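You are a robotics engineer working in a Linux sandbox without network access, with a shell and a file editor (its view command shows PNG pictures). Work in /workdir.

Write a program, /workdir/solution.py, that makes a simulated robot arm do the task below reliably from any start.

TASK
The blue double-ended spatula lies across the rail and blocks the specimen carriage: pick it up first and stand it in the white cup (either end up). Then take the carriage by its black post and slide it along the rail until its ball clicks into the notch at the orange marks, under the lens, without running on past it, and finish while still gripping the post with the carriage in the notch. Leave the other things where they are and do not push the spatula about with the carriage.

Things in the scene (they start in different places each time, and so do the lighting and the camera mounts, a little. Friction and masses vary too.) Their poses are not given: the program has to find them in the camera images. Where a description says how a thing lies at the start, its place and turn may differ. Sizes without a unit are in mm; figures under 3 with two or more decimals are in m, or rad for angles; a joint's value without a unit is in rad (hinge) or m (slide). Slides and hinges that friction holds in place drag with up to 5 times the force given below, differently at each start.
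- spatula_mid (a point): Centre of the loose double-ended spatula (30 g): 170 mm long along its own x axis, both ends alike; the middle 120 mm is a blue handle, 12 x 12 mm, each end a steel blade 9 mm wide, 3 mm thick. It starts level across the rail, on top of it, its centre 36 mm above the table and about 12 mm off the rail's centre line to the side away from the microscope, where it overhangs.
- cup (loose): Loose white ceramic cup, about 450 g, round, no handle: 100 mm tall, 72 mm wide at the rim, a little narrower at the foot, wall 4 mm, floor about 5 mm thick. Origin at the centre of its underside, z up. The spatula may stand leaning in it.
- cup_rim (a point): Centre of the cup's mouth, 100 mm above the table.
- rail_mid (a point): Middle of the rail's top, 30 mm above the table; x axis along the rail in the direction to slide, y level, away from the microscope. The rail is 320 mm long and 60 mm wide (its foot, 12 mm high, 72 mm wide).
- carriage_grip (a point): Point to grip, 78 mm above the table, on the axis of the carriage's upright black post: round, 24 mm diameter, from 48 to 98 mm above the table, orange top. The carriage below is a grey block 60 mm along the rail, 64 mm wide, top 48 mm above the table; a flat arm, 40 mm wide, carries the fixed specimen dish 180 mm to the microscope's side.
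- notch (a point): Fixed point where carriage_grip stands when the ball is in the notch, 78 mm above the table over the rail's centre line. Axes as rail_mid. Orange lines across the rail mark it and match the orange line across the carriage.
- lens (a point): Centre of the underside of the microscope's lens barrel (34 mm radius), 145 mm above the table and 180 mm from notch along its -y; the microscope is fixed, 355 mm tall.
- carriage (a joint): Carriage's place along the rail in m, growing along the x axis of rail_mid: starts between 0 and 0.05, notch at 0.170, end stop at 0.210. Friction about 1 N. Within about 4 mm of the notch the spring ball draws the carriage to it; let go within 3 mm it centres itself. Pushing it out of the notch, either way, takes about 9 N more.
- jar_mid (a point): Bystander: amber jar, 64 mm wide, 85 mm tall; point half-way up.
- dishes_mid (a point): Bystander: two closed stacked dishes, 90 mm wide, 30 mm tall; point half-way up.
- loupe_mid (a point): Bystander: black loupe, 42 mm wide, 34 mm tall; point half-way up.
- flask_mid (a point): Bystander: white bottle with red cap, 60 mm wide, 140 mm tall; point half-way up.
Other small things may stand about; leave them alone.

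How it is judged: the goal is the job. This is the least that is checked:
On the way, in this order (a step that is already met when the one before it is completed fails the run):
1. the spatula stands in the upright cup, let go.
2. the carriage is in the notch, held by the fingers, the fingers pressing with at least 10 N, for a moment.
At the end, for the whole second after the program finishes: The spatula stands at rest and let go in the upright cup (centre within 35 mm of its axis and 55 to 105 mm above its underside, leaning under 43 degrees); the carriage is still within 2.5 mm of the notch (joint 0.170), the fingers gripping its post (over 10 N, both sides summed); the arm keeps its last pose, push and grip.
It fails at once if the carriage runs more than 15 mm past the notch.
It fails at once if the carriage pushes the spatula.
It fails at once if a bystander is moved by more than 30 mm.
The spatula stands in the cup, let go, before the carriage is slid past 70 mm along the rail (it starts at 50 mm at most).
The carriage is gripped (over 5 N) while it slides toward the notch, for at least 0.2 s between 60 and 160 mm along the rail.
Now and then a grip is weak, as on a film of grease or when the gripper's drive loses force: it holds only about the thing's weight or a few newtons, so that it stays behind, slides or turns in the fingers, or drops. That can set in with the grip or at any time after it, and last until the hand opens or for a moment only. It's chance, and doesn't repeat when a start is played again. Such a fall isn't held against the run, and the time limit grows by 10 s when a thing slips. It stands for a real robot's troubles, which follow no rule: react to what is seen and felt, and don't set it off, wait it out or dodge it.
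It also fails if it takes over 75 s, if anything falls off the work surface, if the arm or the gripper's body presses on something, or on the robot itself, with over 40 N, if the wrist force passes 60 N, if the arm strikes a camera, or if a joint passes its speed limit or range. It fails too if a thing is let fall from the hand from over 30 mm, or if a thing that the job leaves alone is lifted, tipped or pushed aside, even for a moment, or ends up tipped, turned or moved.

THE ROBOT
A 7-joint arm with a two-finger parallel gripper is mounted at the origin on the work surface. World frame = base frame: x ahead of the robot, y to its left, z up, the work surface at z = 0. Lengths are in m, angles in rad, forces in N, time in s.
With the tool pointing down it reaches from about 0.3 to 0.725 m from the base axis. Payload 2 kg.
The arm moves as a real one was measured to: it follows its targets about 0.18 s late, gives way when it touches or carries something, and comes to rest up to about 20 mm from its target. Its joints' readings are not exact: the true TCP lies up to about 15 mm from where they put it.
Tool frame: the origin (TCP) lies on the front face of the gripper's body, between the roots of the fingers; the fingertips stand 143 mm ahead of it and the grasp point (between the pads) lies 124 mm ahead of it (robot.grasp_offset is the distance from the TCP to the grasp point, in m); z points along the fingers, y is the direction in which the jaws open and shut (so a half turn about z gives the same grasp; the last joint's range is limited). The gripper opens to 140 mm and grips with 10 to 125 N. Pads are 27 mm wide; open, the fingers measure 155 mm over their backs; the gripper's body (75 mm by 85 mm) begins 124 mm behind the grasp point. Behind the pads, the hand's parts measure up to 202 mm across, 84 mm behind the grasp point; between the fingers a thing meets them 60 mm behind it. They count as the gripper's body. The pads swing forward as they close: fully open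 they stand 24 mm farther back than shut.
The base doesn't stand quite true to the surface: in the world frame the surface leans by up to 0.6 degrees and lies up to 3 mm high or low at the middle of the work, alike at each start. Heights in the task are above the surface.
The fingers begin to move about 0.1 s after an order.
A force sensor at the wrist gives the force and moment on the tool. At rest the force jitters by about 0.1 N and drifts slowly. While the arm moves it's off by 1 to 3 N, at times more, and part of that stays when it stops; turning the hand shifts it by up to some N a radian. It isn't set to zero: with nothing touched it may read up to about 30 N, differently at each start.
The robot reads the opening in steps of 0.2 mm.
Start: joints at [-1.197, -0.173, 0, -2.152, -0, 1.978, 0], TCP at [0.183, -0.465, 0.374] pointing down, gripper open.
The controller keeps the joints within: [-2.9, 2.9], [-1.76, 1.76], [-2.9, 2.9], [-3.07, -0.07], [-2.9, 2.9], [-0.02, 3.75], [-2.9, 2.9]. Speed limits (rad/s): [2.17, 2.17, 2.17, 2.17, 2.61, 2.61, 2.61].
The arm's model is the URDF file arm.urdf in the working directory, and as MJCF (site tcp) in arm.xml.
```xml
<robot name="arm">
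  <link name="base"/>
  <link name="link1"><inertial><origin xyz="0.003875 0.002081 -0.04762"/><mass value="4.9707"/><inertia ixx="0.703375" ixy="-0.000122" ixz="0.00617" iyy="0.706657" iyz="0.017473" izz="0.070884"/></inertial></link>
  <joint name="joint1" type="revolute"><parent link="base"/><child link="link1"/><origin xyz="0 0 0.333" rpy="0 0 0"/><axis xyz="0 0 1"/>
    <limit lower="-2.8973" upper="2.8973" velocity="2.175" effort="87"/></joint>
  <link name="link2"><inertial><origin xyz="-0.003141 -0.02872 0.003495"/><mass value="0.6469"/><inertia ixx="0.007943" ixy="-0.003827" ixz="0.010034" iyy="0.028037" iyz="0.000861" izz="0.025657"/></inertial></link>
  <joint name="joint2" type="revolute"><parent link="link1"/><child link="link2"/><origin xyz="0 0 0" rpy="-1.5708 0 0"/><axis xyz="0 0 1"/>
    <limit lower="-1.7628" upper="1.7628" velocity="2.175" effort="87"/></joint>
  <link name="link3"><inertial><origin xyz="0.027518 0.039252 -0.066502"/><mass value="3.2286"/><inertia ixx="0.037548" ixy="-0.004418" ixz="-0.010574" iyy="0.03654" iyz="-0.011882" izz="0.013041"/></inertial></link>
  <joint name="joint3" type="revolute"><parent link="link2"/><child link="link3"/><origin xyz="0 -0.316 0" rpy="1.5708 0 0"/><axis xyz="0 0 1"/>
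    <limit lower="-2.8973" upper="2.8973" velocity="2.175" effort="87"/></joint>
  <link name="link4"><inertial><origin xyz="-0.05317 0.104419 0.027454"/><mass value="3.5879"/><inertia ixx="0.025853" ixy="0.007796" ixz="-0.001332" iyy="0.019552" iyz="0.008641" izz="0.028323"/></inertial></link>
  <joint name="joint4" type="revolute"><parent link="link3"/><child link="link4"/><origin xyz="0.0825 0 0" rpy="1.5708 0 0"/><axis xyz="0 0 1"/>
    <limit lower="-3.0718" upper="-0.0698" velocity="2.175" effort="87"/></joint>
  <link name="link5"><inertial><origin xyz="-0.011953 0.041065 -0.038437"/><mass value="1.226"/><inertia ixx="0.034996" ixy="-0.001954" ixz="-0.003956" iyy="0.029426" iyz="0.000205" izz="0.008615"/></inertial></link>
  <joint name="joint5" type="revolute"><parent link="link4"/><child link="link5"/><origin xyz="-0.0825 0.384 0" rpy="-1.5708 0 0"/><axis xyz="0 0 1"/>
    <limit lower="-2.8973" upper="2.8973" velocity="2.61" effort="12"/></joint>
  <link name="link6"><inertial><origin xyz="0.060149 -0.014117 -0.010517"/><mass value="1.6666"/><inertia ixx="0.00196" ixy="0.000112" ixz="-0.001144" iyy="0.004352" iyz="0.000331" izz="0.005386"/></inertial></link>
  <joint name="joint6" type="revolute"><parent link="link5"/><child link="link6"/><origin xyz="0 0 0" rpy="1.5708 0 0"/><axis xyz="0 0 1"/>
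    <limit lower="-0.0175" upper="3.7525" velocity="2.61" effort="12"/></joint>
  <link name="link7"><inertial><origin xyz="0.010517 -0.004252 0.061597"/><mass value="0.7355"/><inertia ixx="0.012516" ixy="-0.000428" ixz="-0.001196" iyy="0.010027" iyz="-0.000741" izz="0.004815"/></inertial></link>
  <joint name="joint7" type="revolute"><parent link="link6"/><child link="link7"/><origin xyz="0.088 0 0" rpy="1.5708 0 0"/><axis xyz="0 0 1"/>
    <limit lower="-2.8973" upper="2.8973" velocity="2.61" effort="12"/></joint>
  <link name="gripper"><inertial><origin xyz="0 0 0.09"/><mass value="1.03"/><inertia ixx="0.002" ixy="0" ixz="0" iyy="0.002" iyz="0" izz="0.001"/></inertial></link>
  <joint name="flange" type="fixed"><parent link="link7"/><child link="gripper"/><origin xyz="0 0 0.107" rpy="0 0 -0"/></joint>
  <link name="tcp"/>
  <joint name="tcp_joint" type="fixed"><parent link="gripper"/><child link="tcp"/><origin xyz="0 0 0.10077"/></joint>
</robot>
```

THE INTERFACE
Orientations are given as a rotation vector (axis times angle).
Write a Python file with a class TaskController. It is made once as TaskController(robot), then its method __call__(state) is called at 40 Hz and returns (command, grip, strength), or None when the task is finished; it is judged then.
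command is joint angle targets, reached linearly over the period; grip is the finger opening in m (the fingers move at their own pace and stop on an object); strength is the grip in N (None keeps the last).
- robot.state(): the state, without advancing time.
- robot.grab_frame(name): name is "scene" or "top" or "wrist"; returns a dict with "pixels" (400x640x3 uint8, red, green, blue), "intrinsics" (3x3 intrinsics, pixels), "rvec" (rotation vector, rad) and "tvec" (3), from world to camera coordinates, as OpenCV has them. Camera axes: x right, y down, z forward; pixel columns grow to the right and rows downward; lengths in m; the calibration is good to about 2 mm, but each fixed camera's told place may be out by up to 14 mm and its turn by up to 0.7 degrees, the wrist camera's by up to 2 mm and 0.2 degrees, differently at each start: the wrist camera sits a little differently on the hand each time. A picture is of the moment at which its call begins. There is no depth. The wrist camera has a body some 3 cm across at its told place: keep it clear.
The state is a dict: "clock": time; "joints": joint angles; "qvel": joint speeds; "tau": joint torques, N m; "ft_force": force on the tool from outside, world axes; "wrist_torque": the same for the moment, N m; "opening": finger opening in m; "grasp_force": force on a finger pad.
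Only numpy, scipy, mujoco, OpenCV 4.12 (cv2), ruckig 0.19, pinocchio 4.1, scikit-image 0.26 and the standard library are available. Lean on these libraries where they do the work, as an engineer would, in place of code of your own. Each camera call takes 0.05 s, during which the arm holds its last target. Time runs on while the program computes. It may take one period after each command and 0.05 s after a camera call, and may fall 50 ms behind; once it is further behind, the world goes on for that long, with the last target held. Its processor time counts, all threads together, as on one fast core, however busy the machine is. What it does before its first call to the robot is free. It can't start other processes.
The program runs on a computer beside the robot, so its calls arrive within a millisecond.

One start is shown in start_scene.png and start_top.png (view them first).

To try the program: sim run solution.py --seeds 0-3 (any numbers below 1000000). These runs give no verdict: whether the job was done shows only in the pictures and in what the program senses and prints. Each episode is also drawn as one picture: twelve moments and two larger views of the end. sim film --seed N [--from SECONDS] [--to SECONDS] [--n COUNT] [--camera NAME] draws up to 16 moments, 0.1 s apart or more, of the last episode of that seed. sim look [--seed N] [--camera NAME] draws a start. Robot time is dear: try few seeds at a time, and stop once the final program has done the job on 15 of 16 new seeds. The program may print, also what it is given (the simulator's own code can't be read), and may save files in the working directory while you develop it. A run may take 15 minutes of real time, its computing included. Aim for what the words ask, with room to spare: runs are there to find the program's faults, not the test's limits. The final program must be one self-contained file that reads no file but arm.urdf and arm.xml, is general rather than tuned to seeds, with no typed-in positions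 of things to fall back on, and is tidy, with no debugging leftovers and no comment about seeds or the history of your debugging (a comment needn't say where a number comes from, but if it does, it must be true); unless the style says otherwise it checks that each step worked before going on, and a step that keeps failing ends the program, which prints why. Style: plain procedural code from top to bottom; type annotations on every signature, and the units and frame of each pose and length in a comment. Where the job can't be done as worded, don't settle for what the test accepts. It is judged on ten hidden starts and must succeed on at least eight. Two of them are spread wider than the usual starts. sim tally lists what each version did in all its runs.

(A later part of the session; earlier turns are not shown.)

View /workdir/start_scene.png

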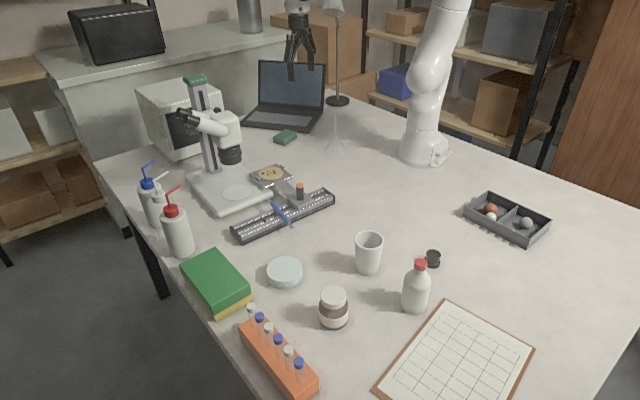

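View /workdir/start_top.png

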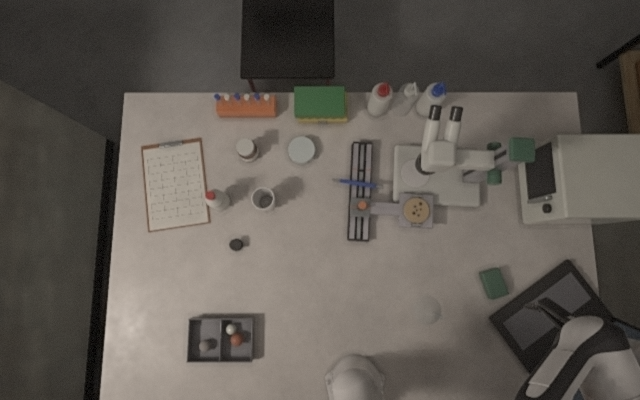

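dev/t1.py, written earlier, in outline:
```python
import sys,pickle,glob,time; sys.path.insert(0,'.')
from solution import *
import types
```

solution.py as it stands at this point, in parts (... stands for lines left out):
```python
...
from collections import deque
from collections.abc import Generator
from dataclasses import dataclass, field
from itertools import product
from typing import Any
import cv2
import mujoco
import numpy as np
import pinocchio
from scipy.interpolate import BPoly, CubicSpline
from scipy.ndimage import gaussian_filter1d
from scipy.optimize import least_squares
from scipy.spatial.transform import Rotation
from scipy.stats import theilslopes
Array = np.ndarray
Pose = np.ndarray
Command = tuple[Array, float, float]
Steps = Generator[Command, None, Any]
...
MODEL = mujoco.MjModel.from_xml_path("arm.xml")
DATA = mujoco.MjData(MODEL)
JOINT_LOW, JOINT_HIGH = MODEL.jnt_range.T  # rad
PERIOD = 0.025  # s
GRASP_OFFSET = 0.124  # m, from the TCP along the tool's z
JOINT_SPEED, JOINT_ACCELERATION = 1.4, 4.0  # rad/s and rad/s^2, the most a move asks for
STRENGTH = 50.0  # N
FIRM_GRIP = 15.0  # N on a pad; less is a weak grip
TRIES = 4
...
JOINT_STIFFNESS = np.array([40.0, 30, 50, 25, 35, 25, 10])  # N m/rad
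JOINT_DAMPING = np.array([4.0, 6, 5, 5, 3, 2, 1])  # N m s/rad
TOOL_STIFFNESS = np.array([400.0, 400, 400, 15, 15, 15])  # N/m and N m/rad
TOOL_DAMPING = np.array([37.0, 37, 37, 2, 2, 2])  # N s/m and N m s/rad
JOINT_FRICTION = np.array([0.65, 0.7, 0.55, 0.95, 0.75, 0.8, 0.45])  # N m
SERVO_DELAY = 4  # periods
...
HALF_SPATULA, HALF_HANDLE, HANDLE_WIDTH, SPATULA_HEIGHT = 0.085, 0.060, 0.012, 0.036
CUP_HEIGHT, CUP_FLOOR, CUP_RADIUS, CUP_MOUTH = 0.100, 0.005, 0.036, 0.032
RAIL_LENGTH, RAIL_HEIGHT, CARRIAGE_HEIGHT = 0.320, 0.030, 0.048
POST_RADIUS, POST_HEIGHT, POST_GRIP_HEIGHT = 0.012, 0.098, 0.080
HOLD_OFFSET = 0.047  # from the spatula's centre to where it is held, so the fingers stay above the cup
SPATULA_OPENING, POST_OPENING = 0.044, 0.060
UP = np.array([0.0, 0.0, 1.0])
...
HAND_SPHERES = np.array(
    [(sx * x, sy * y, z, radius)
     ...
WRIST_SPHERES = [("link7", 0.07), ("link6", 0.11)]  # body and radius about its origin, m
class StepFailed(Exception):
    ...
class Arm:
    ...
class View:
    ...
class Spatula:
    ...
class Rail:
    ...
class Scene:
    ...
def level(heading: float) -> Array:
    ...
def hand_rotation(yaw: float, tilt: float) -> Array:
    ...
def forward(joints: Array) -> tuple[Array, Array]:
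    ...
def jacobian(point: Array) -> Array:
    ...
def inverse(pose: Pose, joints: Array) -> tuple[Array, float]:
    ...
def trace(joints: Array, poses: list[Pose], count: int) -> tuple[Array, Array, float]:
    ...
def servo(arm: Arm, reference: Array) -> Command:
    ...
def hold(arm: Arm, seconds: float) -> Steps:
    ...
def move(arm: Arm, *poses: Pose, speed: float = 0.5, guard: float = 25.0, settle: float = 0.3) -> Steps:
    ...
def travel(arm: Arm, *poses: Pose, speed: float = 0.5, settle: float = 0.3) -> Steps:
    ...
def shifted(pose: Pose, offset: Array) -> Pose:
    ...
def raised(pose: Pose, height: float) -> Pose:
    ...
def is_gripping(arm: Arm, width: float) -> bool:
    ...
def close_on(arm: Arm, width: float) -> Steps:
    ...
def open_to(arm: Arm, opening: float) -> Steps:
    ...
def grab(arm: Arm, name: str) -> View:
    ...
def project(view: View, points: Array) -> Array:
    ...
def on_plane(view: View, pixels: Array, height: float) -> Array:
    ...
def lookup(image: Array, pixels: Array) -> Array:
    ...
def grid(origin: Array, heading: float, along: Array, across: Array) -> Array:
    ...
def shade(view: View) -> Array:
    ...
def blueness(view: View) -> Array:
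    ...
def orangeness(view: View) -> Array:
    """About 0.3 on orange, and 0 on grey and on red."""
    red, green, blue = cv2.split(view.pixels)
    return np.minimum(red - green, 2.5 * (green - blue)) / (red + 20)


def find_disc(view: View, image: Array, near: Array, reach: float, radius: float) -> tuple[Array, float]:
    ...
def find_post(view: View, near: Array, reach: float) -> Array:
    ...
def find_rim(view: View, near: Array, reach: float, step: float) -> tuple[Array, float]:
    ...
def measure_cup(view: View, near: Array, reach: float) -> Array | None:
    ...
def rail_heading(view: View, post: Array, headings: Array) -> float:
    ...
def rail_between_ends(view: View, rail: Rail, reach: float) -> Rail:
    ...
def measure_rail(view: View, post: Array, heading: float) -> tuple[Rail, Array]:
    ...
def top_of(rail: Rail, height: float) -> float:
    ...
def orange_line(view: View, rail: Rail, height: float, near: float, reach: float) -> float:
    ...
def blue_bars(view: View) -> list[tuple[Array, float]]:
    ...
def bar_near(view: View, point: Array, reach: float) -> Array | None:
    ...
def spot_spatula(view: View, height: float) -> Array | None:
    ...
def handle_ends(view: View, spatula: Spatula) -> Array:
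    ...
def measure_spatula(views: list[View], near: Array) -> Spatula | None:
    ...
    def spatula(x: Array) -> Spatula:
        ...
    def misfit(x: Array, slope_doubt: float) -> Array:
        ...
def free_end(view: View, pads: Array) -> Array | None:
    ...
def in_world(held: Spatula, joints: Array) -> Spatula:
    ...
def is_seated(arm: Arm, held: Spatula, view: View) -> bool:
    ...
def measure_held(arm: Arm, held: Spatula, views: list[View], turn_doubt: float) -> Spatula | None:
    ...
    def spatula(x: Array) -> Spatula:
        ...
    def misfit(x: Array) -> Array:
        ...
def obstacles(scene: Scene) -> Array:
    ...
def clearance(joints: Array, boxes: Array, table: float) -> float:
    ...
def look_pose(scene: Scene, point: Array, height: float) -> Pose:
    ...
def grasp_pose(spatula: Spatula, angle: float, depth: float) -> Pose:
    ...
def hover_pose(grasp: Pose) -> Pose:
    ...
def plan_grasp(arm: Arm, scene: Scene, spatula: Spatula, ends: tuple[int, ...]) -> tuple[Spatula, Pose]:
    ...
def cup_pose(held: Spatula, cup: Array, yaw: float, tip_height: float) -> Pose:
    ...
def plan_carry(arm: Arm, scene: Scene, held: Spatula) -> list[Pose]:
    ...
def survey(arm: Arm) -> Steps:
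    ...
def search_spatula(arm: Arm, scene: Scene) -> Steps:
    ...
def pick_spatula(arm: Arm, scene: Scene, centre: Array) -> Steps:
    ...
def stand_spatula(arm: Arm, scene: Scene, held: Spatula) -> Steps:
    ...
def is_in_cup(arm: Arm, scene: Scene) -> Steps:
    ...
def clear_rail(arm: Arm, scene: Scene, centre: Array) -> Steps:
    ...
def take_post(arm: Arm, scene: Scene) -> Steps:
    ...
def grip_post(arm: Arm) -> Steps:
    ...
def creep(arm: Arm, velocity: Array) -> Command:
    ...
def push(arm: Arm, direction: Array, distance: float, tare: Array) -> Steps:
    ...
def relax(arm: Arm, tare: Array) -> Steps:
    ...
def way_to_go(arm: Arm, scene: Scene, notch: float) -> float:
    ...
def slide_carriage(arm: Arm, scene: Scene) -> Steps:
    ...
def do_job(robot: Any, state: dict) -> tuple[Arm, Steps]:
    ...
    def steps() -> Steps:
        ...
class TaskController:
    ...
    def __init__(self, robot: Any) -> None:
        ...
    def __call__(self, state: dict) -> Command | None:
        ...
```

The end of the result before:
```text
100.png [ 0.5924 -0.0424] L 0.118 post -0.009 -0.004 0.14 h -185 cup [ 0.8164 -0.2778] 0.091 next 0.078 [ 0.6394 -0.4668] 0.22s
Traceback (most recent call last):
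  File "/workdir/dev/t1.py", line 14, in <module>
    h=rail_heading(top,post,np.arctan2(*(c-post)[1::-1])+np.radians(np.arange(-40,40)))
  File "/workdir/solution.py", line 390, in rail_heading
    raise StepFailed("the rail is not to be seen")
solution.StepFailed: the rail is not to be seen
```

```bash
cd /workdir; sed -i 's|return np.minimum(red - green, 2.5 \* (green - blue)) / (red + 20)|return np.maximum(np.minimum(red - green, 2.5 * (green - blue)), 0) / (red + 20)|' solution.py; python dev/t1.py
```

```text
100.png [ 0.5924 -0.0424] L 0.118 post -0.109 -0.011 0.12 h 6 cup [0.46   0.3215] 0.172 next 0.070 [0.661  0.3575] 0.22s
101.png [ 0.6666 -0.0662] L 0.121 post -0.088 -0.014 0.14 h -19 cup [0.5197 0.2125] 0.163 next 0.073 [0.8977 0.3745] 0.10s
102.png [ 0.6187 -0.0293] L 0.116 post -0.09 -0.011 0.12 h -5 cup [0.6155 0.359 ] 0.162 next 0.080 [0.8525 0.341 ] 0.09s
103.png [0.6301 0.083 ] L 0.117 post -0.112 -0.006 0.13 h 6 cup [0.4602 0.189 ] 0.166 next 0.079 [0.8982 0.408 ] 0.09s
104.png [0.5571 0.0416] L 0.120 post -0.102 -0.011 0.12 h 7 cup [0.57   0.1979] 0.150 next 0.086 [0.174  0.4109] 0.07s
105.png [0.6233 0.0091] L 0.118 post -0.103 -0.009 0.12 h 4 cup [0.4476 0.2026] 0.112 next 0.078 [0.8796 0.3736] 0.07s
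106.png [ 0.6536 -0.0449] L 0.116 post -0.125 -0.007 0.13 h -8 cup [0.5931 0.2369] 0.173 next 0.080 [ 0.4701 -0.0031] 0.07s
107.png [0.5662 0.0402] L 0.115 post -0.12 -0.008 0.14 h -9 cup [0.5337 0.2439] 0.142 next 0.090 [0.9807 0.1089] 0.09s
108.png [ 0.5488 -0.0988] L 0.118 post -0.106 -0.007 0.13 h 1 cup [0.5758 0.2032] 0.129 next 0.076 [ 0.5128 -0.0788] 0.10s
109.png [0.5528 0.0744] L 0.116 post -0.11 -0.008 0.13 h -10 cup [0.5985 0.4095] 0.102 next 0.078 [0.4965 0.4215] 0.08s
110.png [ 0.5905 -0.056 ] L 0.119 post -0.12 -0.015 0.12 h -0 cup [0.6097 0.195 ] 0.147 next 0.083 [0.8617 0.372 ] 0.08s
111.png [0.5897 0.0226] L 0.118 post -0.124 -0.009 0.13 h -3 cup [0.5598 0.2224] 0.171 next 0.084 [0.8568 0.3964] 0.09s
112.png [ 0.6268 -0.0162] L 0.120 post -0.11 -0.012 0.12 h -5 cup [0.5871 0.273 ] 0.145 next 0.084 [0.7281 0.372 ] 0.09s
113.png [ 0.5723 -0.0436] L 0.118 post -0.125 -0.013 0.12 h -2 cup [0.5339 0.1773] 0.178 next 0.088 [0.8579 0.3663] 0.08s
114.png [ 0.5921 -0.0096] L 0.120 post -0.098 -0.012 0.13 h 5 cup [0.4649 0.1807] 0.125 next 0.072 [0.5909 0.4117] 0.07s
115.png [0.6263 0.0502] L 0.122 post -0.114 -0.01 0.12 h -4 cup [0.5983 0.2077] 0.137 next 0.073 [0.4573 0.0727] 0.08s
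116.png [ 0.6197 -0.0174] L 0.120 post -0.122 -0.011 0.11 h 2 cup [0.4267 0.3504] 0.157 next 0.077 [ 0.9217 -0.0876] 0.07s
117.png [ 0.5968 -0.0191] L 0.118 post -0.122 -0.011 0.12 h -18 cup [0.6414 0.1829] 0.181 next 0.078 [0.8544 0.3809] 0.09s
118.png [0.6449 0.1314] L 0.120 post -0.114 -0.008 0.13 h -9 cup [0.4902 0.2959] 0.188 next 0.082 [0.8802 0.3769] 0.11s
119.png [ 0.618  -0.0866] L 0.121 post -0.113 -0.008 0.13 h -3 cup [0.4952 0.221 ] 0.139 next 0.071 [0.9302 0.257 ] 0.10s
120.png [0.6271 0.0225] L 0.116 post -0.091 -0.011 0.14 h 9 cup [0.6383 0.2891] 0.154 next 0.083 [0.8663 0.4001] 0.11s
121.png [0.5778 0.0559] L 0.117 post -0.121 -0.013 0.11 h 9 cup [0.5425 0.4123] 0.124 next 0.091 [ 0.4165 -0.0257] 0.11s
122.png [ 0.6246 -0.0268] L 0.117 post -0.098 -0.01 0.10 h -1 cup [0.6712 0.1912] 0.180 next 0.077 [0.8722 0.3862] 0.10s
123.png [ 0.6121 -0.0717] L 0.116 post -0.089 -0.014 0.13 h -28 cup [0.6054 0.2032] 0.174 next 0.075 [ 0.8904 -0.2588] 0.07s
124.png [ 0.5676 -0.0878] L 0.118 post -0.116 -0.012 0.13 h -7 cup [0.6296 0.2935] 0.177 next 0.085 [0.8726 0.3775] 0.08s
125.png [0.6469 0.0359] L 0.120 post -0.111 -0.014 0.12 h -12 cup [0.6199 0.3364] 0.162 next 0.079 [0.4789 0.0754] 0.08s
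126.png [ 0.5778 -0.0181] L 0.117 post -0.099 -0.007 0.12 h 19 cup [0.4731 0.2098] 0.158 next 0.077 [0.1581 0.3628] 0.08s
127.png [ 0.5917 -0.0132] L 0.115 post -0.116 -0.01 0.10 h -4 cup [0.559  0.2794] 0.126 next 0.068 [ 0.682  -0.0086] 0.09s
128.png [0.5705 0.1022] L 0.117 post -0.1 -0.012 0.14 h -16 cup [0.591  0.3579] 0.169 next 0.073 [0.894  0.3339] 0.09s
129.png [ 0.6379 -0.0573] L 0.119 post -0.096 -0.012 0.15 h -7 cup [0.5482 0.3272] 0.175 next 0.074 [ 0.5122 -0.2188] 0.10s
130.png [0.5899 0.0354] L 0.112 post -0.103 -0.011 0.13 h 8 cup [0.4569 0.1794] 0.177 next 0.082 [0.8499 0.3924] 0.09s
131.png [ 0.6818 -0.0469] L 0.119 post -0.098 -0.015 0.13 h -22 cup [0.6113 0.2189] 0.183 next 0.097 [ 0.9083 -0.1081] 0.16s
132.png [0.5429 0.0171] L 0.118 post -0.095 -0.012 0.12 h 10 cup [0.5499 0.298 ] 0.166 next 0.073 [0.1449 0.382 ] 0.17s
133.png [ 0.5609 -0.0744] L 0.119 post -0.104 -0.007 0.13 h 8 cup [0.4815 0.2375] 0.146 next 0.080 [0.8385 0.3665] 0.08s
134.png [0.6554 0.0052] L 0.116 post -0.103 -0.011 0.09 h -21 cup [0.3914 0.2517] 0.152 next 0.075 [ 0.8924 -0.0783] 0.08s
135.png [ 0.6431 -0.0517] L 0.116 post -0.103 -0.007 0.12 h -13 cup [0.5306 0.3138] 0.156 next 0.076 [0.5756 0.4338] 0.09s
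136.png [ 0.6412 -0.0467] L 0.120 post -0.133 -0.009 0.11 h 2 cup [0.5065 0.1891] 0.163 next 0.082 [ 0.4555 -0.0359] 0.09s
137.png [ 0.5819 -0.0777] L 0.116 post -0.126 -0.011 0.12 h 1 cup [0.5562 0.1823] 0.156 next 0.072 [ 0.6312 -0.0607] 0.08s
138.png [0.5547 0.0296] L 0.117 post -0.132 -0.012 0.09 h 7 cup [0.6315 0.243 ] 0.157 next 0.074 [0.1545 0.369 ] 0.09s
139.png [0.5937 0.1081] L 0.117 post -0.103 -0.007 0.11 h 3 cup [0.4803 0.2087] 0.143 next 0.080 [0.7353 0.3227] 0.09s
top.png [0.6302 0.0049] L 0.121 post -0.086 -0.012 0.11 h -3 cup [0.5706 0.3187] 0.171 next 0.074 [1.0296 0.1537] 0.09s
2 Rail(mid=array([ 0.582 , -0.0757,  0.036 ]), heading=np.float64(0.12872664625997166)) [ 0.5067 -0.0847  0.104 ] 0.019995450973510742
  marks 0.06880255255240375 car -0.07560370729005424 -0.07581048837680106 0.0007474057392219495
   Spatula(centre=array([ 0.6052, -0.0611,  0.0409]), axis=array([-0.1083,  0.9941,  0.0001])) 0.054157257080078125
3 Rail(mid=array([ 0.5823, -0.0714,  0.0336]), heading=np.float64(0.12830695105652865)) [ 0.5068 -0.0791  0.1016] 0.018885374069213867
  marks 0.06850891540307483 car -0.09763729856881911 -0.07582782357123934 0.0019932129157497875
   Spatula(centre=array([ 0.6047, -0.0568,  0.0403]), axis=array([-0.1121,  0.9937,  0.    ])) 0.05653071403503418
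4 Rail(mid=array([ 0.5839, -0.0738,  0.0364]), heading=np.float64(0.12182829251994329)) [ 0.5084 -0.0816  0.1044] 0.023212432861328125
  marks 0.06887738377003627 car -0.09006353250712877 -0.07584886062911057 0.001455192289496062
   Spatula(centre=array([ 0.6071, -0.0602,  0.0408]), axis=array([-0.1086,  0.9941,  0.0001])) 0.08321332931518555
9 Rail(mid=array([ 0.5797, -0.0761,  0.0374]), heading=np.float64(0.13500231212778643)) [ 0.505  -0.086   0.1054] 0.022632122039794922
  marks 0.06889101849166206 car -0.0752114807817915 -0.07532282507333157 0.00024358111582861545
   Spatula(centre=array([ 0.6263, -0.0496, -0.0609]), axis=array([-0.1163,  0.9932,  0.0006])) 0.1620030403137207
Spatula(centre=array([ 0.6047, -0.0569,  0.0407]), axis=array([-0.1106,  0.9939,  0.0005]))
[0.5816 0.2904 0.1022] (array([0.581, 0.289, 0.1  ]), 0.1501878003279368) 0.24216365814208984
[0.5786 0.2864 0.0975] (array([0.579, 0.284, 0.1  ]), 0.1930651863416036) 0.08446049690246582
```

```bash
cd /workdir; cat > dev/t2.py <<'E'
import sys; sys.path.insert(0,'dev')
from t1 import *
log,fr=pickle.load(open('data/probe2.pkl','rb'))
data=[]
for p in sorted(glob.glob('data/top/*')):
    f=dict(fr[0][1]); f['pixels']=cv2.imread(p)[:,:,::-1]; top=mk(f,'top')
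    near=np.array([.55,.2,.1]); cup,_=find_rim(top,near,.3,.003); step=.003
    span=np.arange(-.45,.45,step); pts=grid(near,0,span,span); plan=lookup(shade(top),project(top,pts))
    S={r:np.array([cv2.warpAffine(plan,np.c_[np.eye(2),level(a)[:2]*r/step],plan.shape,borderMode=1) for a in np.linspace(0,2*np.pi,24,endpoint=False)]) for r in(.018,.027,.034,.041)}
    data.append((S,np.linalg.norm(pts-cup,axis=2),np.hypot(pts[...,0],pts[...,1])<.8))
F={'cur':lambda c,i,r,o:np.clip(r-i,-.15,.15)+np.clip(r-o,-.15,.05),
'b':lambda c,i,r,o:np.clip(r-i,-.2,.1)+np.clip(r-o,-.2,.03),
'c':lambda c,i,r,o:np.clip(r-i,-.3,.1)+np.clip(r-o,-.3,.03)+np.clip(r-c,-.3,.15),
'd':lambda c,i,r,o:np.clip(r-i,-.3,.1)+np.clip(r-o,-.3,.03)+np.clip(r-c,-.3,.15)-2*abs(r-r.mean(0)),
'e':lambda c,i,r,o:np.clip(r-i,-.15,.15)+np.clip(r-o,-.15,.05)-abs(r-r.mean(0)),
'f':lambda c,i,r,o:np.clip(r-i,-.15,.15)+np.clip(r-o,-.15,.05)+np.clip(r-c,-.15,.15)-abs(r-r.mean(0)),
}
for k,fn in F.items():
    R=[]
    for S,d,ok in data:
        s=fn(*S.values()).mean(0); R.append((s[d<.01].max(),s[(d>.04)&ok].max()))
    R=np.array(R); print(k,'true min/mean',R[:,0].min(),R[:,0].mean(),'false max/mean',R[:,1].max(),R[:,1].mean(),'min gap',np.sort(R[:,0]-R[:,1])[:4])
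E
python dev/t2.py
```

```text
cur true min/mean 0.097908735 0.15640907 false max/mean 0.10007101 0.08278206 min gap [0.003  0.033  0.0395 0.0408]
b true min/mean 0.036843937 0.09843558 false max/mean 0.06715087 0.052321017 min gap [-0.0303  0.0087  0.0145  0.0182]
c true min/mean 0.18684392 0.24843559 false max/mean 0.20941782 0.18597904 min gap [-0.0207  0.0143  0.0216  0.0382]
d true min/mean 0.06844736 0.16407342 false max/mean 0.17637222 0.08618857 min gap [-0.0515 -0.0148 -0.006   0.0003]
e true min/mean 0.03160535 0.10976859 false max/mean 0.06474341 0.044819828 min gap [-0.0178  0.0123  0.0149  0.0313]
f true min/mean 0.18160534 0.25976858 false max/mean 0.20796484 0.14716475 min gap [-0.0095  0.0231  0.0427  0.052 ]
```

```bash
cd /workdir; cat >> dev/t2.py <<'E'
print()
for a,b,c_,d_,w in product((.15,.25,.4),(.05,.15),(.03,.08),(.03,.15),(0,1)):
    R=[]
    for S,d,ok in data:
        c,i,r,o=S.values(); s=(np.clip(r-i,-b,a)+np.clip(r-o,-d_,c_)+w*np.clip(r-c,-b,a)).mean(0)-0.0
        s=s-np.clip(abs(o-np.median(o)),0,.5).mean(0)*.5*(1+w)-np.clip(np.median(r)-r,0,1).mean(0)*(1+w)
        R.append((s[d<.01].max(),s[(d>.04)&ok].max()))
    R=np.array(R); print(a,b,c_,d_,w,'true min/mean %.3f %.3f false max/mean %.3f %.3f'%(R[:,0].min(),R[:,0].mean(),R[:,1].max(),R[:,1].mean()),'min gap',np.sort(R[:,0]-R[:,1])[:4]/R[:,0].mean(),np.argsort(R[:,0]-R[:,1])[:2])
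E
python dev/t2.py | tail -48 | cut -c1-150; python -c "
import cv2,numpy as np
im=[cv2.imread(f'data/top/{i}.png')[120:240,190:340] for i in (105,109,121)]
cv2.imwrite('m.png',cv2.resize(cv2.convertScaleAbs(np.hstack(im),alpha=1.4),None,fx=3.5,fy=3.5,interpolation=cv2.INTER_CUBIC))"
```

View /workdir/m.png

```text
0.15 0.05 0.03 0.03 0 true min/mean 0.003 0.075 false max/mean 0.050 0.018 min gap [-0.3192  0.0726  0.2321  0.2948] [ 5 24]
0.15 0.05 0.03 0.03 1 true min/mean 0.017 0.144 false max/mean 0.154 0.077 min gap [-0.7548 -0.4604 -0.2059 -0.1761] [ 5 24]
0.15 0.05 0.03 0.15 0 true min/mean -0.029 0.066 false max/mean 0.038 0.013 min gap [-0.6507 -0.4235  0.2814  0.3126] [5 9]
0.15 0.05 0.03 0.15 1 true min/mean -0.015 0.134 false max/mean 0.143 0.064 min gap [-0.9479 -0.4063 -0.3702 -0.2264] [ 5 24]
0.15 0.05 0.08 0.03 0 true min/mean 0.010 0.092 false max/mean 0.054 0.032 min gap [-0.1849  0.172   0.3017  0.3035] [5 9]
0.15 0.05 0.08 0.03 1 true min/mean 0.024 0.161 false max/mean 0.154 0.079 min gap [-0.6309 -0.2416 -0.0832 -0.0469] [ 5 24]
0.15 0.05 0.08 0.15 0 true min/mean -0.022 0.083 false max/mean 0.054 0.030 min gap [-0.5669 -0.3636  0.1929  0.1962] [5 9]
0.15 0.05 0.08 0.15 1 true min/mean -0.008 0.151 false max/mean 0.143 0.068 min gap [-0.7949 -0.31   -0.1803 -0.0924] [5 9]
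0.15 0.15 0.03 0.03 0 true min/mean 0.003 0.075 false max/mean 0.050 0.018 min gap [-0.3192  0.0726  0.2321  0.2948] [ 5 24]
0.15 0.15 0.03 0.03 1 true min/mean 0.017 0.144 false max/mean 0.154 0.077 min gap [-0.7548 -0.4604 -0.2059 -0.1761] [ 5 24]
0.15 0.15 0.03 0.15 0 true min/mean -0.029 0.066 false max/mean 0.038 0.013 min gap [-0.6507 -0.4235  0.2814  0.3126] [5 9]
0.15 0.15 0.03 0.15 1 true min/mean -0.015 0.134 false max/mean 0.143 0.064 min gap [-0.9479 -0.4063 -0.3702 -0.2264] [ 5 24]
0.15 0.15 0.08 0.03 0 true min/mean 0.010 0.092 false max/mean 0.054 0.032 min gap [-0.1849  0.172   0.3017  0.3035] [5 9]
0.15 0.15 0.08 0.03 1 true min/mean 0.024 0.161 false max/mean 0.154 0.078 min gap [-0.6309 -0.2416 -0.0832 -0.0469] [ 5 24]
0.15 0.15 0.08 0.15 0 true min/mean -0.022 0.083 false max/mean 0.054 0.029 min gap [-0.5466 -0.3636  0.1929  0.1962] [5 9]
0.15 0.15 0.08 0.15 1 true min/mean -0.008 0.151 false max/mean 0.143 0.068 min gap [-0.7949 -0.31   -0.1803 -0.0924] [5 9]
0.25 0.05 0.03 0.03 0 true min/mean 0.102 0.172 false max/mean 0.089 0.043 min gap [0.1686 0.3734 0.3798 0.4191] [ 5 24]
0.25 0.05 0.03 0.03 1 true min/mean 0.216 0.340 false max/mean 0.275 0.194 min gap [-0.1525  0.0256  0.0609  0.1208] [ 5 24]
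0.25 0.05 0.03 0.15 0 true min/mean 0.070 0.162 false max/mean 0.085 0.033 min gap [0.0624 0.1868 0.3961 0.4303] [5 9]
0.25 0.05 0.03 0.15 1 true min/mean 0.184 0.330 false max/mean 0.269 0.179 min gap [-0.2137  0.0294  0.0601  0.0624] [5 9]
0.25 0.05 0.08 0.03 0 true min/mean 0.109 0.189 false max/mean 0.089 0.050 min gap [0.1892 0.4034 0.4433 0.4611] [5 9]
0.25 0.05 0.08 0.03 1 true min/mean 0.223 0.357 false max/mean 0.275 0.195 min gap [-0.126   0.1006  0.1196  0.1483] [ 5 24]
0.25 0.05 0.08 0.15 0 true min/mean 0.077 0.180 false max/mean 0.085 0.042 min gap [0.0944 0.1728 0.4551 0.4805] [5 9]
0.25 0.05 0.08 0.15 1 true min/mean 0.191 0.348 false max/mean 0.269 0.180 min gap [-0.1834  0.0358  0.1205  0.1376] [5 9]
0.25 0.15 0.03 0.03 0 true min/mean 0.102 0.172 false max/mean 0.089 0.042 min gap [0.1686 0.3734 0.3798 0.4191] [ 5 24]
0.25 0.15 0.03 0.03 1 true min/mean 0.216 0.340 false max/mean 0.275 0.194 min gap [-0.1525  0.0256  0.0609  0.1208] [ 5 24]
0.25 0.15 0.03 0.15 0 true min/mean 0.070 0.162 false max/mean 0.085 0.033 min gap [0.0624 0.1868 0.3961 0.4303] [5 9]
0.25 0.15 0.03 0.15 1 true min/mean 0.184 0.330 false max/mean 0.269 0.179 min gap [-0.2137  0.0294  0.0601  0.0624] [5 9]
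0.25 0.15 0.08 0.03 0 true min/mean 0.109 0.189 false max/mean 0.089 0.049 min gap [0.1892 0.4034 0.4433 0.4611] [5 9]
0.25 0.15 0.08 0.03 1 true min/mean 0.223 0.357 false max/mean 0.275 0.194 min gap [-0.126   0.1006  0.1196  0.1483] [ 5 24]
0.25 0.15 0.08 0.15 0 true min/mean 0.077 0.180 false max/mean 0.085 0.042 min gap [0.0944 0.1728 0.4551 0.4805] [5 9]
0.25 0.15 0.08 0.15 1 true min/mean 0.191 0.348 false max/mean 0.269 0.180 min gap [-0.1834  0.0358  0.1205  0.1376] [5 9]
0.4 0.05 0.03 0.03 0 true min/mean 0.208 0.279 false max/mean 0.137 0.082 min gap [0.38   0.4189 0.4768 0.484 ] [28  5]
0.4 0.05 0.03 0.03 1 true min/mean 0.468 0.590 false max/mean 0.440 0.335 min gap [0.091  0.1134 0.1826 0.2223] [ 5 28]
0.4 0.05 0.03 0.15 0 true min/mean 0.199 0.270 false max/mean 0.134 0.064 min gap [0.3634 0.3897 0.4648 0.497 ] [ 5 28]
0.4 0.05 0.03 0.15 1 true min/mean 0.462 0.580 false max/mean 0.432 0.320 min gap [0.0642 0.1138 0.208  0.2133] [ 5 28]
0.4 0.05 0.08 0.03 0 true min/mean 0.237 0.297 false max/mean 0.137 0.083 min gap [0.4174 0.4319 0.4958 0.5064] [ 5 28]
0.4 0.05 0.08 0.03 1 true min/mean 0.496 0.607 false max/mean 0.440 0.335 min gap [0.0997 0.1464 0.2222 0.2355] [ 5 28]
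0.4 0.05 0.08 0.15 0 true min/mean 0.205 0.288 false max/mean 0.134 0.068 min gap [0.3653 0.4394 0.4427 0.5086] [5 9]
0.4 0.05 0.08 0.15 1 true min/mean 0.469 0.598 false max/mean 0.436 0.321 min gap [0.0738 0.1474 0.2117 0.2382] [ 5 28]
0.4 0.15 0.03 0.03 0 true min/mean 0.208 0.279 false max/mean 0.137 0.081 min gap [0.38   0.4189 0.4768 0.484 ] [28  5]
0.4 0.15 0.03 0.03 1 true min/mean 0.468 0.590 false max/mean 0.440 0.335 min gap [0.091  0.1134 0.1826 0.2223] [ 5 28]
0.4 0.15 0.03 0.15 0 true min/mean 0.199 0.270 false max/mean 0.134 0.063 min gap [0.3634 0.3897 0.4648 0.497 ] [ 5 28]
0.4 0.15 0.03 0.15 1 true min/mean 0.462 0.580 false max/mean 0.432 0.320 min gap [0.0642 0.1138 0.208  0.2133] [ 5 28]
0.4 0.15 0.08 0.03 0 true min/mean 0.237 0.297 false max/mean 0.137 0.082 min gap [0.4174 0.4319 0.4958 0.5064] [ 5 28]
0.4 0.15 0.08 0.03 1 true min/mean 0.496 0.607 false max/mean 0.440 0.335 min gap [0.0997 0.1464 0.2222 0.2355] [ 5 28]
0.4 0.15 0.08 0.15 0 true min/mean 0.205 0.288 false max/mean 0.134 0.067 min gap [0.3653 0.4394 0.4427 0.5086] [5 9]
0.4 0.15 0.08 0.15 1 true min/mean 0.469 0.598 false max/mean 0.436 0.321 min gap [0.0738 0.1474 0.2117 0.2382] [ 5 28]
```

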